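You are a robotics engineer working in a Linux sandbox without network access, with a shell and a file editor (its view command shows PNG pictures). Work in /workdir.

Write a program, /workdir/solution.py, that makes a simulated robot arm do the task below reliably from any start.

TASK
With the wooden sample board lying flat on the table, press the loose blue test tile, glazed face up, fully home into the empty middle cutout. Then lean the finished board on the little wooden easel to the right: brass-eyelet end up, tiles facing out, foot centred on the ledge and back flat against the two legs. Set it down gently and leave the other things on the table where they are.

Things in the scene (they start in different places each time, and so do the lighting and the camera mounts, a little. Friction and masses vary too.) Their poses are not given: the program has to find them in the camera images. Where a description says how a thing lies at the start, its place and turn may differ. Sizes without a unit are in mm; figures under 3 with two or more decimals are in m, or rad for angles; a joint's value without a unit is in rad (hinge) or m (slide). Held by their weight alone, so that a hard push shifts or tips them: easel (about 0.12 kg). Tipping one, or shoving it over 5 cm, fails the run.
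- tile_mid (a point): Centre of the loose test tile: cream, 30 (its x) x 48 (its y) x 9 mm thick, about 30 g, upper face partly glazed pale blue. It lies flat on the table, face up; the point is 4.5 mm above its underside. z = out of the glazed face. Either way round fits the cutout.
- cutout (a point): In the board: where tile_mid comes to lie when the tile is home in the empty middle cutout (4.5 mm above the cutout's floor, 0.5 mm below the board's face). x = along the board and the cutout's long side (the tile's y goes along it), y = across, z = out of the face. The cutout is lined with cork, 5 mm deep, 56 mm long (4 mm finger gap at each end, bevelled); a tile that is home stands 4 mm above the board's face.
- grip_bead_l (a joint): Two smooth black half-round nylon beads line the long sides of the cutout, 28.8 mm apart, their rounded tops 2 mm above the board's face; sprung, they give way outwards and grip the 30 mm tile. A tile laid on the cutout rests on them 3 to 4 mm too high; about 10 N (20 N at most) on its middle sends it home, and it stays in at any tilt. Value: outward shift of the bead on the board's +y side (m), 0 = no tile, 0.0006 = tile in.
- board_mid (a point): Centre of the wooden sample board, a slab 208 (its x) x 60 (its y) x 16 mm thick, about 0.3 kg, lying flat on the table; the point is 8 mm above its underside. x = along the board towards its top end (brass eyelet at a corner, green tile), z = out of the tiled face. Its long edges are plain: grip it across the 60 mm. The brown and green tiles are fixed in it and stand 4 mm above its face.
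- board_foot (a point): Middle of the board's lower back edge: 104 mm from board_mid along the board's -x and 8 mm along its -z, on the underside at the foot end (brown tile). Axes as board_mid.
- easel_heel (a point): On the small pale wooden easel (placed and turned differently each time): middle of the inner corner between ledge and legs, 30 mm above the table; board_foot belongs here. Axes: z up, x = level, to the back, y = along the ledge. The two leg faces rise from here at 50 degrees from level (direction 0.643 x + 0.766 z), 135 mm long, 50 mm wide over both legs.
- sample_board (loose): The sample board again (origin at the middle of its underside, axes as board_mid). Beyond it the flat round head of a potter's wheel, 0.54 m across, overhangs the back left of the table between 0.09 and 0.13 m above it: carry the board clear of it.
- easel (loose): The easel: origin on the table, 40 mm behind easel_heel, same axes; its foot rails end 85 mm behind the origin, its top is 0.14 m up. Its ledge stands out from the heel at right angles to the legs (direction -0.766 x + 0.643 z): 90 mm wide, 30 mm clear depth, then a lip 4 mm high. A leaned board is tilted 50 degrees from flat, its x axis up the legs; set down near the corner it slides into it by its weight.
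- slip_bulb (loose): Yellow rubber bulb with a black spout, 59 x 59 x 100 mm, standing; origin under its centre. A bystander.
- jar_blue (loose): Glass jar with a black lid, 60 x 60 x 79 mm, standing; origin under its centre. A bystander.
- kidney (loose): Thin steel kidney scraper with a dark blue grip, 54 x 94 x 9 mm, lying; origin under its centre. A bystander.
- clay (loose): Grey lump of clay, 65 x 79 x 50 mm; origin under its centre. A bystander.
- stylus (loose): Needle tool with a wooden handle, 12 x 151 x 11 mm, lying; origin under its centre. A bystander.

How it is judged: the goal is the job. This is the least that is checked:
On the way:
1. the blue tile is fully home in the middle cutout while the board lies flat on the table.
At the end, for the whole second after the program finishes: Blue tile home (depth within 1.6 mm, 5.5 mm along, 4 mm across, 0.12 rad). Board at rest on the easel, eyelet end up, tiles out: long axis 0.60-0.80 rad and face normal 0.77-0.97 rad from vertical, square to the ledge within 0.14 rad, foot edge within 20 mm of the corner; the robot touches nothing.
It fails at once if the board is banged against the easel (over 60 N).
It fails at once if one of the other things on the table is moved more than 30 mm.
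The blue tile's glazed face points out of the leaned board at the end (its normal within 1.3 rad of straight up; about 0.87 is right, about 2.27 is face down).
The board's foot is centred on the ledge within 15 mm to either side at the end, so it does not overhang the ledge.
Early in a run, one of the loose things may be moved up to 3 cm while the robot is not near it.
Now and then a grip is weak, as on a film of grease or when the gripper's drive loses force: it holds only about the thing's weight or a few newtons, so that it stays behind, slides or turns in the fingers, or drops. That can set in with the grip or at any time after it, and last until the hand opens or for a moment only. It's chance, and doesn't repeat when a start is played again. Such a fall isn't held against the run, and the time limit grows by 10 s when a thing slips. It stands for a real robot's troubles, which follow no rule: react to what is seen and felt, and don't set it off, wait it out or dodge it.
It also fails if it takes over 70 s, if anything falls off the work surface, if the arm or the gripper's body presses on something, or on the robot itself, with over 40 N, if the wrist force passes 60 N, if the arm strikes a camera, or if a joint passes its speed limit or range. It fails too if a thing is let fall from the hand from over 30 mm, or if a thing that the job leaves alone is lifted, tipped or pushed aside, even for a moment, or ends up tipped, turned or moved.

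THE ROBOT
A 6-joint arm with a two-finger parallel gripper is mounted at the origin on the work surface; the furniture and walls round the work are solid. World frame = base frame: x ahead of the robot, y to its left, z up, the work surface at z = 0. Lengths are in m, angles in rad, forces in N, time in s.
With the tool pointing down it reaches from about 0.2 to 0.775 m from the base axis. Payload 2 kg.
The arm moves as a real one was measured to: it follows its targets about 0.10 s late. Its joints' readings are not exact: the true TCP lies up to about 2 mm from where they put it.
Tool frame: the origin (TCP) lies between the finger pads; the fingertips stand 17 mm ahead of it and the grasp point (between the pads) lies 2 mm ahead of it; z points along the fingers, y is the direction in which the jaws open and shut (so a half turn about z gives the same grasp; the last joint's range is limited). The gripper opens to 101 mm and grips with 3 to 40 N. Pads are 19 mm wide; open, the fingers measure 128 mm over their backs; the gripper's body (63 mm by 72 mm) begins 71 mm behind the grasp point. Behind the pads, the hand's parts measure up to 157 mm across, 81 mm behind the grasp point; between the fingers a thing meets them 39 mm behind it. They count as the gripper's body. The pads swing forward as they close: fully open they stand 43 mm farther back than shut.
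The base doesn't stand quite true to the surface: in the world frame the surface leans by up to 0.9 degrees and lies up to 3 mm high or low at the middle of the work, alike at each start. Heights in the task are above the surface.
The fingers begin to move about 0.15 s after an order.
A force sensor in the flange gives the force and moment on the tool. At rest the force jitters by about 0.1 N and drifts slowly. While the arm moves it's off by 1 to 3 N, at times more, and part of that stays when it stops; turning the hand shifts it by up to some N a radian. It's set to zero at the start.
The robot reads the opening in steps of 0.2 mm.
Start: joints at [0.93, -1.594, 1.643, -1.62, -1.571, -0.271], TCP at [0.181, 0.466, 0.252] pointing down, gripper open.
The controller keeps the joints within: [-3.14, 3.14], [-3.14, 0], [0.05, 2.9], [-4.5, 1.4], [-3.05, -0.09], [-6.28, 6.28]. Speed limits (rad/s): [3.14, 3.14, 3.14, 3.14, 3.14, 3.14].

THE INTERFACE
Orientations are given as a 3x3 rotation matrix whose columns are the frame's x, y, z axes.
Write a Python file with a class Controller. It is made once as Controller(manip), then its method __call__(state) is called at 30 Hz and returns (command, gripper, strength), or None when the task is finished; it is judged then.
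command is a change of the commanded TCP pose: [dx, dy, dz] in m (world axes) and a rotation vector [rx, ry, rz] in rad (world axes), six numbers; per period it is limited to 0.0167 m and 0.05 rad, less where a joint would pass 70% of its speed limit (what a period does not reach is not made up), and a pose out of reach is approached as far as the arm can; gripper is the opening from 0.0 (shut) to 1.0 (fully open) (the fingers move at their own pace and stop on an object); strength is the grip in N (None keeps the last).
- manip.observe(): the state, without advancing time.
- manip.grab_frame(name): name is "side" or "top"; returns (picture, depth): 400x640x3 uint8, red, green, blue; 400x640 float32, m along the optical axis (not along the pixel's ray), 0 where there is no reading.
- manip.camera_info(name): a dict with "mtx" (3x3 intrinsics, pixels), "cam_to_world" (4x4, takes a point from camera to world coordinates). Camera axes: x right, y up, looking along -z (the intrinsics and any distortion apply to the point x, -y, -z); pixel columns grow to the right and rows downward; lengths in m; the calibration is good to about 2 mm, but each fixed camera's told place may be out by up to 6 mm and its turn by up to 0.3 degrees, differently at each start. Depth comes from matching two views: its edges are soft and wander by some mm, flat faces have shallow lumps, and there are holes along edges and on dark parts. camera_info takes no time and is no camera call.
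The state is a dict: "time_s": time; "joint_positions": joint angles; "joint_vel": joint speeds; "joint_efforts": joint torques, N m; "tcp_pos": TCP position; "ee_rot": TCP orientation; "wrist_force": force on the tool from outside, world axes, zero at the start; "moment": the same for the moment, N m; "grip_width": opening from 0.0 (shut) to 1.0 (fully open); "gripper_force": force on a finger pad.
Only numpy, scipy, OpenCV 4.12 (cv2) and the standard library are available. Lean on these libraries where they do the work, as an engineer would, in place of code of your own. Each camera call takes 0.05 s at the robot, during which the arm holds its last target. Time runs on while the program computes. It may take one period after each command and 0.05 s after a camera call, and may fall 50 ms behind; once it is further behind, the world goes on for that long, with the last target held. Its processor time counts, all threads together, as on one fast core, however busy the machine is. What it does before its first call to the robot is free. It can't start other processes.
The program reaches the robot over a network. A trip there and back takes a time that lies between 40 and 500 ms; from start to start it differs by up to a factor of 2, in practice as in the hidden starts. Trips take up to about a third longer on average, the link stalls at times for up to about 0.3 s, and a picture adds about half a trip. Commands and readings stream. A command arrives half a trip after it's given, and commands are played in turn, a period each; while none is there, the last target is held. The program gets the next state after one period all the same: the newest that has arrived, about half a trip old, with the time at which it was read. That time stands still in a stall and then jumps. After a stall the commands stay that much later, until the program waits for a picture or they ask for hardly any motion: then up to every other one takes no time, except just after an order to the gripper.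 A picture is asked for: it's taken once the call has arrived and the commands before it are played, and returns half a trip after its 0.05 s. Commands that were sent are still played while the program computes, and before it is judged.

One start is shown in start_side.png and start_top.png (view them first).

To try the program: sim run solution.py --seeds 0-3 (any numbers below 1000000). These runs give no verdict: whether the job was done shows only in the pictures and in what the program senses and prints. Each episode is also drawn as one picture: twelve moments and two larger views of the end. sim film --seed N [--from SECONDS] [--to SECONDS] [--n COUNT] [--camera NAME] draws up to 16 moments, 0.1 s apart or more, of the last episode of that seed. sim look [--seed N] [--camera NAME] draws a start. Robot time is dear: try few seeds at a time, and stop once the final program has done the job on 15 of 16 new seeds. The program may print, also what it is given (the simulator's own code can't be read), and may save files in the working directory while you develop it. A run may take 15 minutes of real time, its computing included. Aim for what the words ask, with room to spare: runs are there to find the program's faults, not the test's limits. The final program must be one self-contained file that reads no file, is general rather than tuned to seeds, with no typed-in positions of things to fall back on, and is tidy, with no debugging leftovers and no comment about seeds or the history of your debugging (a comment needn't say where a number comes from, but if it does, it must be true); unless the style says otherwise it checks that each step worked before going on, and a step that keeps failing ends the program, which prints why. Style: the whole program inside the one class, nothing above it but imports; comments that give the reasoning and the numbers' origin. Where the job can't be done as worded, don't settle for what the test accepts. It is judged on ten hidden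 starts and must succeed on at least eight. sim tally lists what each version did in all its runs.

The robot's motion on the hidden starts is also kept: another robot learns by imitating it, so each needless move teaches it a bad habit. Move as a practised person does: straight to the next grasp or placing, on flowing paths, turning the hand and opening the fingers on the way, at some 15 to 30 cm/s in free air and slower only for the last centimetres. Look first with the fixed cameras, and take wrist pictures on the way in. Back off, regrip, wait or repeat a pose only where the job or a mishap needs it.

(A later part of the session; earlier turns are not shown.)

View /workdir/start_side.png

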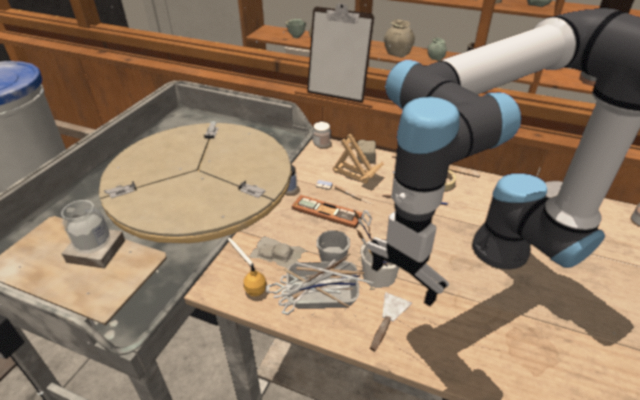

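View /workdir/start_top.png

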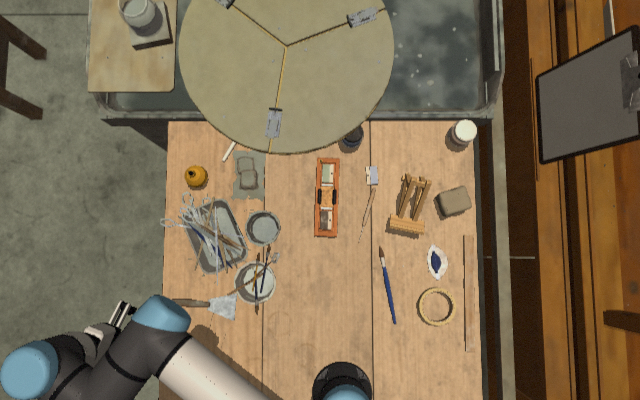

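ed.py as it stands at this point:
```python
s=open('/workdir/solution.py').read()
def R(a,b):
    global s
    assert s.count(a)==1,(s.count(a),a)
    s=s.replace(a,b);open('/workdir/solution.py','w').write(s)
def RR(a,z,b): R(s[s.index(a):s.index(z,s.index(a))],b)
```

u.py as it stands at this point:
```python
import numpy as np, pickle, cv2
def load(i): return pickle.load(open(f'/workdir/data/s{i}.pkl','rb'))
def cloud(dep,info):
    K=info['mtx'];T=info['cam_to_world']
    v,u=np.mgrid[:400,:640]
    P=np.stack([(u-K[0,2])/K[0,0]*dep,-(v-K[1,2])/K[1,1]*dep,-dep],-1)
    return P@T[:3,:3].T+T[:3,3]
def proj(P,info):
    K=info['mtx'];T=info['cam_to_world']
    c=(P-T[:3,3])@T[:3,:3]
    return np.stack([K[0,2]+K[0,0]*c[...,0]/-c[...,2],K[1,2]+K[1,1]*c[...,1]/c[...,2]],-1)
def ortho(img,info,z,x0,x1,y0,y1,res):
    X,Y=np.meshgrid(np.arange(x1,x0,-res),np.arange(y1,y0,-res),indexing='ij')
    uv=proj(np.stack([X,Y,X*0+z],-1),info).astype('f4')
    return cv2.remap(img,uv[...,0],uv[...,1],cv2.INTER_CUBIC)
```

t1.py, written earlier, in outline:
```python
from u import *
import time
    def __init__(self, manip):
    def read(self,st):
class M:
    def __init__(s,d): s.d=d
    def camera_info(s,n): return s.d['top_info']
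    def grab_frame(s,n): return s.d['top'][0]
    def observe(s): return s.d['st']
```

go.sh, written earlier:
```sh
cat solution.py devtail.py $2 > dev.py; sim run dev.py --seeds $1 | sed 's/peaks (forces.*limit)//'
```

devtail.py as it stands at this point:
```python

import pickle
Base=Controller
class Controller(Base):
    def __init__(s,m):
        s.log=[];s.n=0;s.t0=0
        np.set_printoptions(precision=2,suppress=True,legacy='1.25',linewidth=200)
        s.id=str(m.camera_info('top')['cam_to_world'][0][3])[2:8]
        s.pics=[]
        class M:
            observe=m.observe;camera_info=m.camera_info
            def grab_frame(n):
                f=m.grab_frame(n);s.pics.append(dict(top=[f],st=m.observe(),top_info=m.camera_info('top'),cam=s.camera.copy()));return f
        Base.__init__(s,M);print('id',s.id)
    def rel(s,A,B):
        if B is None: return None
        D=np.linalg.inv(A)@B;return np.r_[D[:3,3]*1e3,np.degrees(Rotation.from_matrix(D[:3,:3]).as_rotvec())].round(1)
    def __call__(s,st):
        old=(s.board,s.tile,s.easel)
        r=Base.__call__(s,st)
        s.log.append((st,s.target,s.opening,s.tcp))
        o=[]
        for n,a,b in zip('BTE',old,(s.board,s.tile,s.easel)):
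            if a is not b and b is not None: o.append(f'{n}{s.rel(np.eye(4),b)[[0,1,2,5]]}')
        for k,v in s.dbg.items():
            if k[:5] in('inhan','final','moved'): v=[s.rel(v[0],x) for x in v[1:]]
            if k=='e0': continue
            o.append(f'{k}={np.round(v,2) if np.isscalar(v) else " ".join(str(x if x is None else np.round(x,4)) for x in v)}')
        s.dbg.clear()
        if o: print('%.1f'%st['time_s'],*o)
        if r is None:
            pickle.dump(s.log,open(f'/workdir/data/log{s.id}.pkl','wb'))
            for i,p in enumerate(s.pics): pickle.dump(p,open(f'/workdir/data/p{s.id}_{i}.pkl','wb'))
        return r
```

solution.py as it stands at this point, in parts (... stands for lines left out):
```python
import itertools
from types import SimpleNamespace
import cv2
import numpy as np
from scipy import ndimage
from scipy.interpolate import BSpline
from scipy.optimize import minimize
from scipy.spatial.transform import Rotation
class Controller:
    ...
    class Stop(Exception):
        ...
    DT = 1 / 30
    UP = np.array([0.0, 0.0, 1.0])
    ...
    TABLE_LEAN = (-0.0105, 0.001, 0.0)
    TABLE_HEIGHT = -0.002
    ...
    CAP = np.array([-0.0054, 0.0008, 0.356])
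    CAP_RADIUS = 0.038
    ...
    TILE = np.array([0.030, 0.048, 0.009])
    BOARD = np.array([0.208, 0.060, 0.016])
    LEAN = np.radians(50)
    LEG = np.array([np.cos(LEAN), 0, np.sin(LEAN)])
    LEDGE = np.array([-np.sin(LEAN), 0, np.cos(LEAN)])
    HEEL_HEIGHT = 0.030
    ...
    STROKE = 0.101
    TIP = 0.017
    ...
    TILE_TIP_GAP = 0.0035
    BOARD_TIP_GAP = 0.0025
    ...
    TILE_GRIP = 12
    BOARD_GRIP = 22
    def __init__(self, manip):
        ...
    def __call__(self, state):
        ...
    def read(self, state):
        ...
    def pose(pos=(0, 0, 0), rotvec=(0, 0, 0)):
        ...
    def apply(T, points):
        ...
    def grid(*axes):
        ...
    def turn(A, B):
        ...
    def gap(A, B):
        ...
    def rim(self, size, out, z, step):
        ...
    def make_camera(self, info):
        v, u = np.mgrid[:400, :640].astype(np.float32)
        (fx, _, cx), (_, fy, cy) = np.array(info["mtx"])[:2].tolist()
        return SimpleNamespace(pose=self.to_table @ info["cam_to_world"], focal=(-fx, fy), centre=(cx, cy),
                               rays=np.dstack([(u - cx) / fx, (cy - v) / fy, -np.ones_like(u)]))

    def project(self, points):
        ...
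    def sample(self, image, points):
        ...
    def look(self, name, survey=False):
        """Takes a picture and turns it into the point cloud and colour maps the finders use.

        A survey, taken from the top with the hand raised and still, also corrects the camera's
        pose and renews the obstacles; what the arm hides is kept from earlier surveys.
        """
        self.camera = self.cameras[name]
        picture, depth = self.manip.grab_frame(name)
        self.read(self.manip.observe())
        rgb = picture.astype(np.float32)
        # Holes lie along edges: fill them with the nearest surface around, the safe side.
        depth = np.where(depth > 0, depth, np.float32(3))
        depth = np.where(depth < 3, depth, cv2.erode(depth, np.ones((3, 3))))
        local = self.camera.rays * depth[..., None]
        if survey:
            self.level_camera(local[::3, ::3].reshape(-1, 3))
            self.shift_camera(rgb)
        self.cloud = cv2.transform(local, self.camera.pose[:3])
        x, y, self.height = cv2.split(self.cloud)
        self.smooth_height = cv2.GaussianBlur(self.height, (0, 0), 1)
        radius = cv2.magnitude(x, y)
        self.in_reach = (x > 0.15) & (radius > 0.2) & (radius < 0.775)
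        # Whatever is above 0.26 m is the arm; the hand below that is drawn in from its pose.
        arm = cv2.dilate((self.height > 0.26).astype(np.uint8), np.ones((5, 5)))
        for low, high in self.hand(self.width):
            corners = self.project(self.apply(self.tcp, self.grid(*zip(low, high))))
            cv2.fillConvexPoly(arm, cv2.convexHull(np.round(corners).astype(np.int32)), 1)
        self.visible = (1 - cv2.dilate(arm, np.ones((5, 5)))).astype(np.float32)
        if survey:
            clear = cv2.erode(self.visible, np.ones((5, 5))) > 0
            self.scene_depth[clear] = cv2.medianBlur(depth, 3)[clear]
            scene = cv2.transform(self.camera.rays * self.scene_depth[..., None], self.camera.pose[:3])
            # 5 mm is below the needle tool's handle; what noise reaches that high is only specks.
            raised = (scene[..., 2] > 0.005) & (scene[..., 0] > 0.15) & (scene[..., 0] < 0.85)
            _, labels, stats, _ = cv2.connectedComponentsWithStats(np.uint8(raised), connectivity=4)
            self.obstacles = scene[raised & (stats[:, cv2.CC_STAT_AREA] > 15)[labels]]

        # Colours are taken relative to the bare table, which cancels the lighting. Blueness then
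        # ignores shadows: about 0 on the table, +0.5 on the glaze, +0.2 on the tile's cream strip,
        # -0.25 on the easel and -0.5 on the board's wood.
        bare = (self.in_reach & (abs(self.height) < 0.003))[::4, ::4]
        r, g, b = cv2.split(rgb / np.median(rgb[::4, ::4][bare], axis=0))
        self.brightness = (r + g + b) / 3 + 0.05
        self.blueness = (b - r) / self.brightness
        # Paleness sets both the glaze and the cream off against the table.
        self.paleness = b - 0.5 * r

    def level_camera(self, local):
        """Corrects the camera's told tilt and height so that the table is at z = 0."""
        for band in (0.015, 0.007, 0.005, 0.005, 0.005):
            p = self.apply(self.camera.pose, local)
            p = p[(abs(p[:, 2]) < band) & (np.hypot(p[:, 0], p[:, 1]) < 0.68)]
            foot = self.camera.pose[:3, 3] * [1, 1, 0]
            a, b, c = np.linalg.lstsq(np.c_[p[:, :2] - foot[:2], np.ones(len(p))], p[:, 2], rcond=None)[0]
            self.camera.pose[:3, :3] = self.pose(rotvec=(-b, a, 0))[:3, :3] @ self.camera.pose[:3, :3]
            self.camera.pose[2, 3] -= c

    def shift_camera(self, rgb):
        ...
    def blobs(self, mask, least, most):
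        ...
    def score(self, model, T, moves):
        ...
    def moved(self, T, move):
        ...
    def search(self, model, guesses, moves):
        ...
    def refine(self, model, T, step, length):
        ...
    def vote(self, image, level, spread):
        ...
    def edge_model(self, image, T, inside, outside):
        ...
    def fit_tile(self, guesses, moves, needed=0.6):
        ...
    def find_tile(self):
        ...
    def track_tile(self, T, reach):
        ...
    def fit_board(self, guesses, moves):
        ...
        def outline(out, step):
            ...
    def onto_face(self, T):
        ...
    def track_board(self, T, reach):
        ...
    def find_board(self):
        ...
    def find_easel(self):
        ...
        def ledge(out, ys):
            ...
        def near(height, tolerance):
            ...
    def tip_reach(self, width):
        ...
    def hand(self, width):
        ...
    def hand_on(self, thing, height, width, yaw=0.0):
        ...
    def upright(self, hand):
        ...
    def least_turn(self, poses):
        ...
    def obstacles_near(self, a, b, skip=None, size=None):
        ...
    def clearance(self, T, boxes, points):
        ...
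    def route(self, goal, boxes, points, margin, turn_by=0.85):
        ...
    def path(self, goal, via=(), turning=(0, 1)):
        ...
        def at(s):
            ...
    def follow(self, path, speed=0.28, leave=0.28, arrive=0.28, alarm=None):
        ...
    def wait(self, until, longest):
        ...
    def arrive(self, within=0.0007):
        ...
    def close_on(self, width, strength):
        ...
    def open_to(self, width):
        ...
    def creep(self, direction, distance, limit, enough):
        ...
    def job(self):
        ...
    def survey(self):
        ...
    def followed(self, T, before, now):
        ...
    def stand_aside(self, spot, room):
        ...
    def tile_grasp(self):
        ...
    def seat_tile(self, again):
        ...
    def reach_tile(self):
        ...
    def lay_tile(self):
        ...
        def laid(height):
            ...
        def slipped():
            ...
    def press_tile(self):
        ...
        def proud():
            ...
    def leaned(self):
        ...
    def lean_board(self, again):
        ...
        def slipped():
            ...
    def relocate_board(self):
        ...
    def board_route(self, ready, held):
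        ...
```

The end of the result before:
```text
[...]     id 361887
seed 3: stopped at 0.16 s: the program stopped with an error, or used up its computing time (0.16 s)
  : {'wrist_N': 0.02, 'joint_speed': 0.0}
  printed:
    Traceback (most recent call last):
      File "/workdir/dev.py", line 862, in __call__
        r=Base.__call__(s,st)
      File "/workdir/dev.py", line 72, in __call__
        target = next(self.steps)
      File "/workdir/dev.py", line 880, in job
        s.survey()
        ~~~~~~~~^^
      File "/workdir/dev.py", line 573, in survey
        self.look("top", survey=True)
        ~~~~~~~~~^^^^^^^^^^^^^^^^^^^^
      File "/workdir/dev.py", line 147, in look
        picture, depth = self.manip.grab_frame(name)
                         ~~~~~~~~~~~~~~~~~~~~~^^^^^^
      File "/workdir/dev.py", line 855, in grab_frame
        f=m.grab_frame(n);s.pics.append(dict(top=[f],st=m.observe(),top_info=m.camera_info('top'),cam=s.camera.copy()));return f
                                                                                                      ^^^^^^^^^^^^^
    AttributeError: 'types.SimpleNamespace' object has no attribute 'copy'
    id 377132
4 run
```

```bash
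cd /workdir; sed -i "s/top_info=m.camera_info('top'),cam=s.camera.copy()/name=n,top_info=m.camera_info(n),cam=s.camera.pose.copy(),things=[None if x is None else x.copy() for x in (s.board,s.tile,s.easel,s.side_board,s.side_tile)]/" devtail.py; wc -l solution.py; grep -c "def " solution.py; sh go.sh 0 caltail.py
```

```text
842 solution.py
66
seed 0: ran (26.02 s, 0.37 s of it while the program computed)
  : {'wrist_N': 9.06, 'joint_speed': 0.41}
  printed:
    id 375815
    0.0 B[484.1  35.4   8.  -16.8] T[ 457.2 -126.9    4.5    8.6] board0=0.99 1.0 tile1=0.87 tile2=0.35 board3=0.76 1.0 grasp=0.03 0 0 0.008
    3.4 B[479.   37.7   8.  -16.8] board0=0.99 1.0 grasp=0.03 0 0 0.008
    TILE seen-true [-3.21  0.24  0.  ] 0.1
      cam shift [0.79 0.87 0.29]
    10.6 tile0=0.92
    TILE seen-true [-2.71  0.64  0.  ] 179.7
      cam shift [-0.25 -0.88  0.05]
    18.8 tile0=0.89
    BOARD [ 0.1 -1.2  0.   0.   0.   0. ]
    24.4 board0=0.99 1.0
seed 0 drawn, picture: /workdir/pics/film_43_0.png
1 run
```

```bash
cd /workdir; python3 - <<'E'
from ed import R,RR
R("""        if survey:
            self.level_camera(local[::3, ::3].reshape(-1, 3))
""","""        if not self.camera.levelled:
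            self.level_camera(local[::3, ::3].reshape(-1, 3))
        if survey:
""")
R("""            self.camera.pose[2, 3] -= c
""","""            self.camera.pose[2, 3] -= c
        self.camera.levelled = True
""")
R("-np.ones_like(u)]))","-np.ones_like(u)]), levelled=False)")
R("(0.015, 0.007, 0.005, 0.005, 0.005)","(0.02, 0.008, 0.005, 0.005, 0.005)")
E
cat > t3.py <<'E'
from u import *
import time
from solution import Controller
from t1 import M,patch
M.camera_info=lambda s,n:s.d[n+'_info']
M.k=0
M.grab_frame=lambda s,n:s.d[n][M.k]
o=[]
for i in range(8):
    M.k=0;d=load(i);c=Controller(M(d));c.survey()
    f=lambda T:None if T is None else np.r_[T[:2,3]*1e3,np.degrees(np.arctan2(T[1,0],T[0,0]))].round(1)
    print(i,f(c.side_tile)-f(c.tile),f(c.side_board)-f(c.board),c.dbg)
    M.k=2;c.look('side');t=time.time()
    print('   ',[f(c.track_tile(c.moved(c.side_tile,m),.04))-f(c.side_tile) for m in ((0,0,0),(.021,.012,.2),(-.013,.022,-.2))],f(c.track_board(c.moved(c.side_board,(.012,.023,.05)),(.035,.035)))-f(c.side_board),time.time()-t)
    r=lambda a,n:np.linspace(a,-a,n)
    B=patch(c,d['side'][0][0],c.side_tile,r(.04,241),r(.04,241),lambda x:.0045);cv2.rectangle(B,(48,75),(192,165),(0,255,0));o.append(B)
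cv2.imwrite('a.png',np.hstack(o)[...,::-1])
E
python3 t3.py;  sh go.sh 1-3 caltail.py
```

View /workdir/a.png

```text
0 [-0.1  1.4 -0.4] [-0.4 -2.2  0.1] {'board0': (0.99, 1.0), 'tile1': np.float64(0.870169460773468), 'tile2': np.float64(0.64383864402771), 'board3': (0.75, 1.0)}
    [array([-0.1,  0.1, -0.7]), array([ 0. ,  0. , -0.5]), array([-0.1,  0.4, -0.5])] [-1.4  0.4  0.1] 0.07140851020812988
1 [ 1.3 -0.6  0.2] [ 4.8 -2.5 -0.8] {'board0': (1.0, 1.0), 'tile1': np.float64(0.8902475237846375), 'tile2': np.float64(0.698743462562561), 'board3': (0.7, 1.0)}
    [array([0.1, 0.3, 0.1]), array([0.1, 0. , 0. ]), array([ 0.2, -0.2, -0.6])] [-0.1  0.1 -0.2] 0.09284591674804688
2 [1.6 7.9 0.3] [0.5 4.6 0.8] {'board0': (1.0, 1.0), 'tile1': np.float64(0.9018572568893433), 'tile2': np.float64(0.6933242082595825), 'board3': (0.76, 1.0)}
    [array([-0.4,  0.2, -1.5]), array([-0.4,  0.4, -1.5]), array([-0.4,  0.2, -1.2])] [0.6 0.1 0. ] 0.0909566879272461
seed 1: stopped at 8.75 s: the force at the wrist passed 60 N (8.75 s, 0.13 s of it while the program computed)
  : {'wrist_N': 60.67, 'joint_speed': 0.41}
  printed:
    id 375587
    0.0 B[486.3  37.8   8.   15.5] T[ 463.8 -161.4    4.5    2.1] board0=1.0 1.0 tile1=0.89 tile2=0.7 board3=0.7 1.0 grasp=0.03 0 0 0.008
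    3.6 B[486.2  37.7   8.   15.4] T[ 461.3 -167.6    4.5   20.4] board0=1.0 1.0 tile1=0.64 moved2=[-2.7 -6.1  0.   0.   0.  18.2] grasp=0.03 -0.5 0 0.0074
seed 2: ran (26.47 s, 0.19 s of it while the program computed)
  : {'wrist_N': 8.58, 'joint_speed': 0.41}
  printed:
    id 361887
    0.0 B[476.2  38.6   8.  -14.1] T[ 523.5 -143.9    4.5  146.7] board0=1.0 1.0 tile1=0.9 tile2=0.68 board3=0.75 1.0 grasp=0.048 0 0 0.007
    4.0 B[481.4  69.    8.  -14.1] board0=1.0 1.0 board1=0.8 1.0 tile2=0.69 moved3=[ 0.9 -0.3  0.   0.   0.   1.1] grasp=0.048 0 0 0.007
    TILE seen-true [-3.79  0.91  0.  ] 0.9
      cam shift [0.63 0.25 0.  ]
    11.4 tile0=0.91
    TILE seen-true [-3.48  0.46  0.  ] 0.8
      cam shift [-0.18 -0.51  0.  ]
    19.9 tile0=0.91
    BOARD [ 0.2 -0.8  0.   0.   0.   0.1]
    24.9 board0=1.0 1.0
seed 3: ran (26.25 s, 0.28 s of it while the program computed)
  : {'wrist_N': 8.94, 'joint_speed': 0.41}
  printed:
    id 377132
    0.0 B[489.6  94.4   8.    2.9] T[ 400.5 -148.1    4.5   75.8] board0=1.0 1.0 tile1=0.83 tile2=0.38 board3=0.72 1.0 grasp=0.03 0 0 0.008
    3.9 B[485.5  96.1   8.    2.9] board0=1.0 1.0 grasp=0.03 0 0 0.008
    TILE seen-true [-3.63  0.46  0.  ] 0.1
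      cam shift [-0.01  0.27  0.  ]
    11.3 tile0=0.9
    TILE seen-true [-3.52 -0.1   0.  ] 0.1
      cam shift [-0.84 -0.18  0.  ]
    19.6 tile0=0.87
    BOARD [0.3 0.2 0.  0.  0.  0. ]
    24.7 board0=1.0 1.0
seed 1 drawn, picture: /workdir/pics/film_46_1.png
seed 2 drawn, picture: /workdir/pics/film_46_2.png
seed 3 drawn, picture: /workdir/pics/film_46_3.png
3 run
Traceback (most recent call last):
  File "/workdir/t3.py", line 12, in <module>
    print(i,f(c.side_tile)-f(c.tile),f(c.side_board)-f(c.board),c.dbg)
            ~~~~~~~~~~~~~~^~~~~~~~~~
TypeError: unsupported operand type(s) for -: 'NoneType' and 'float'
```

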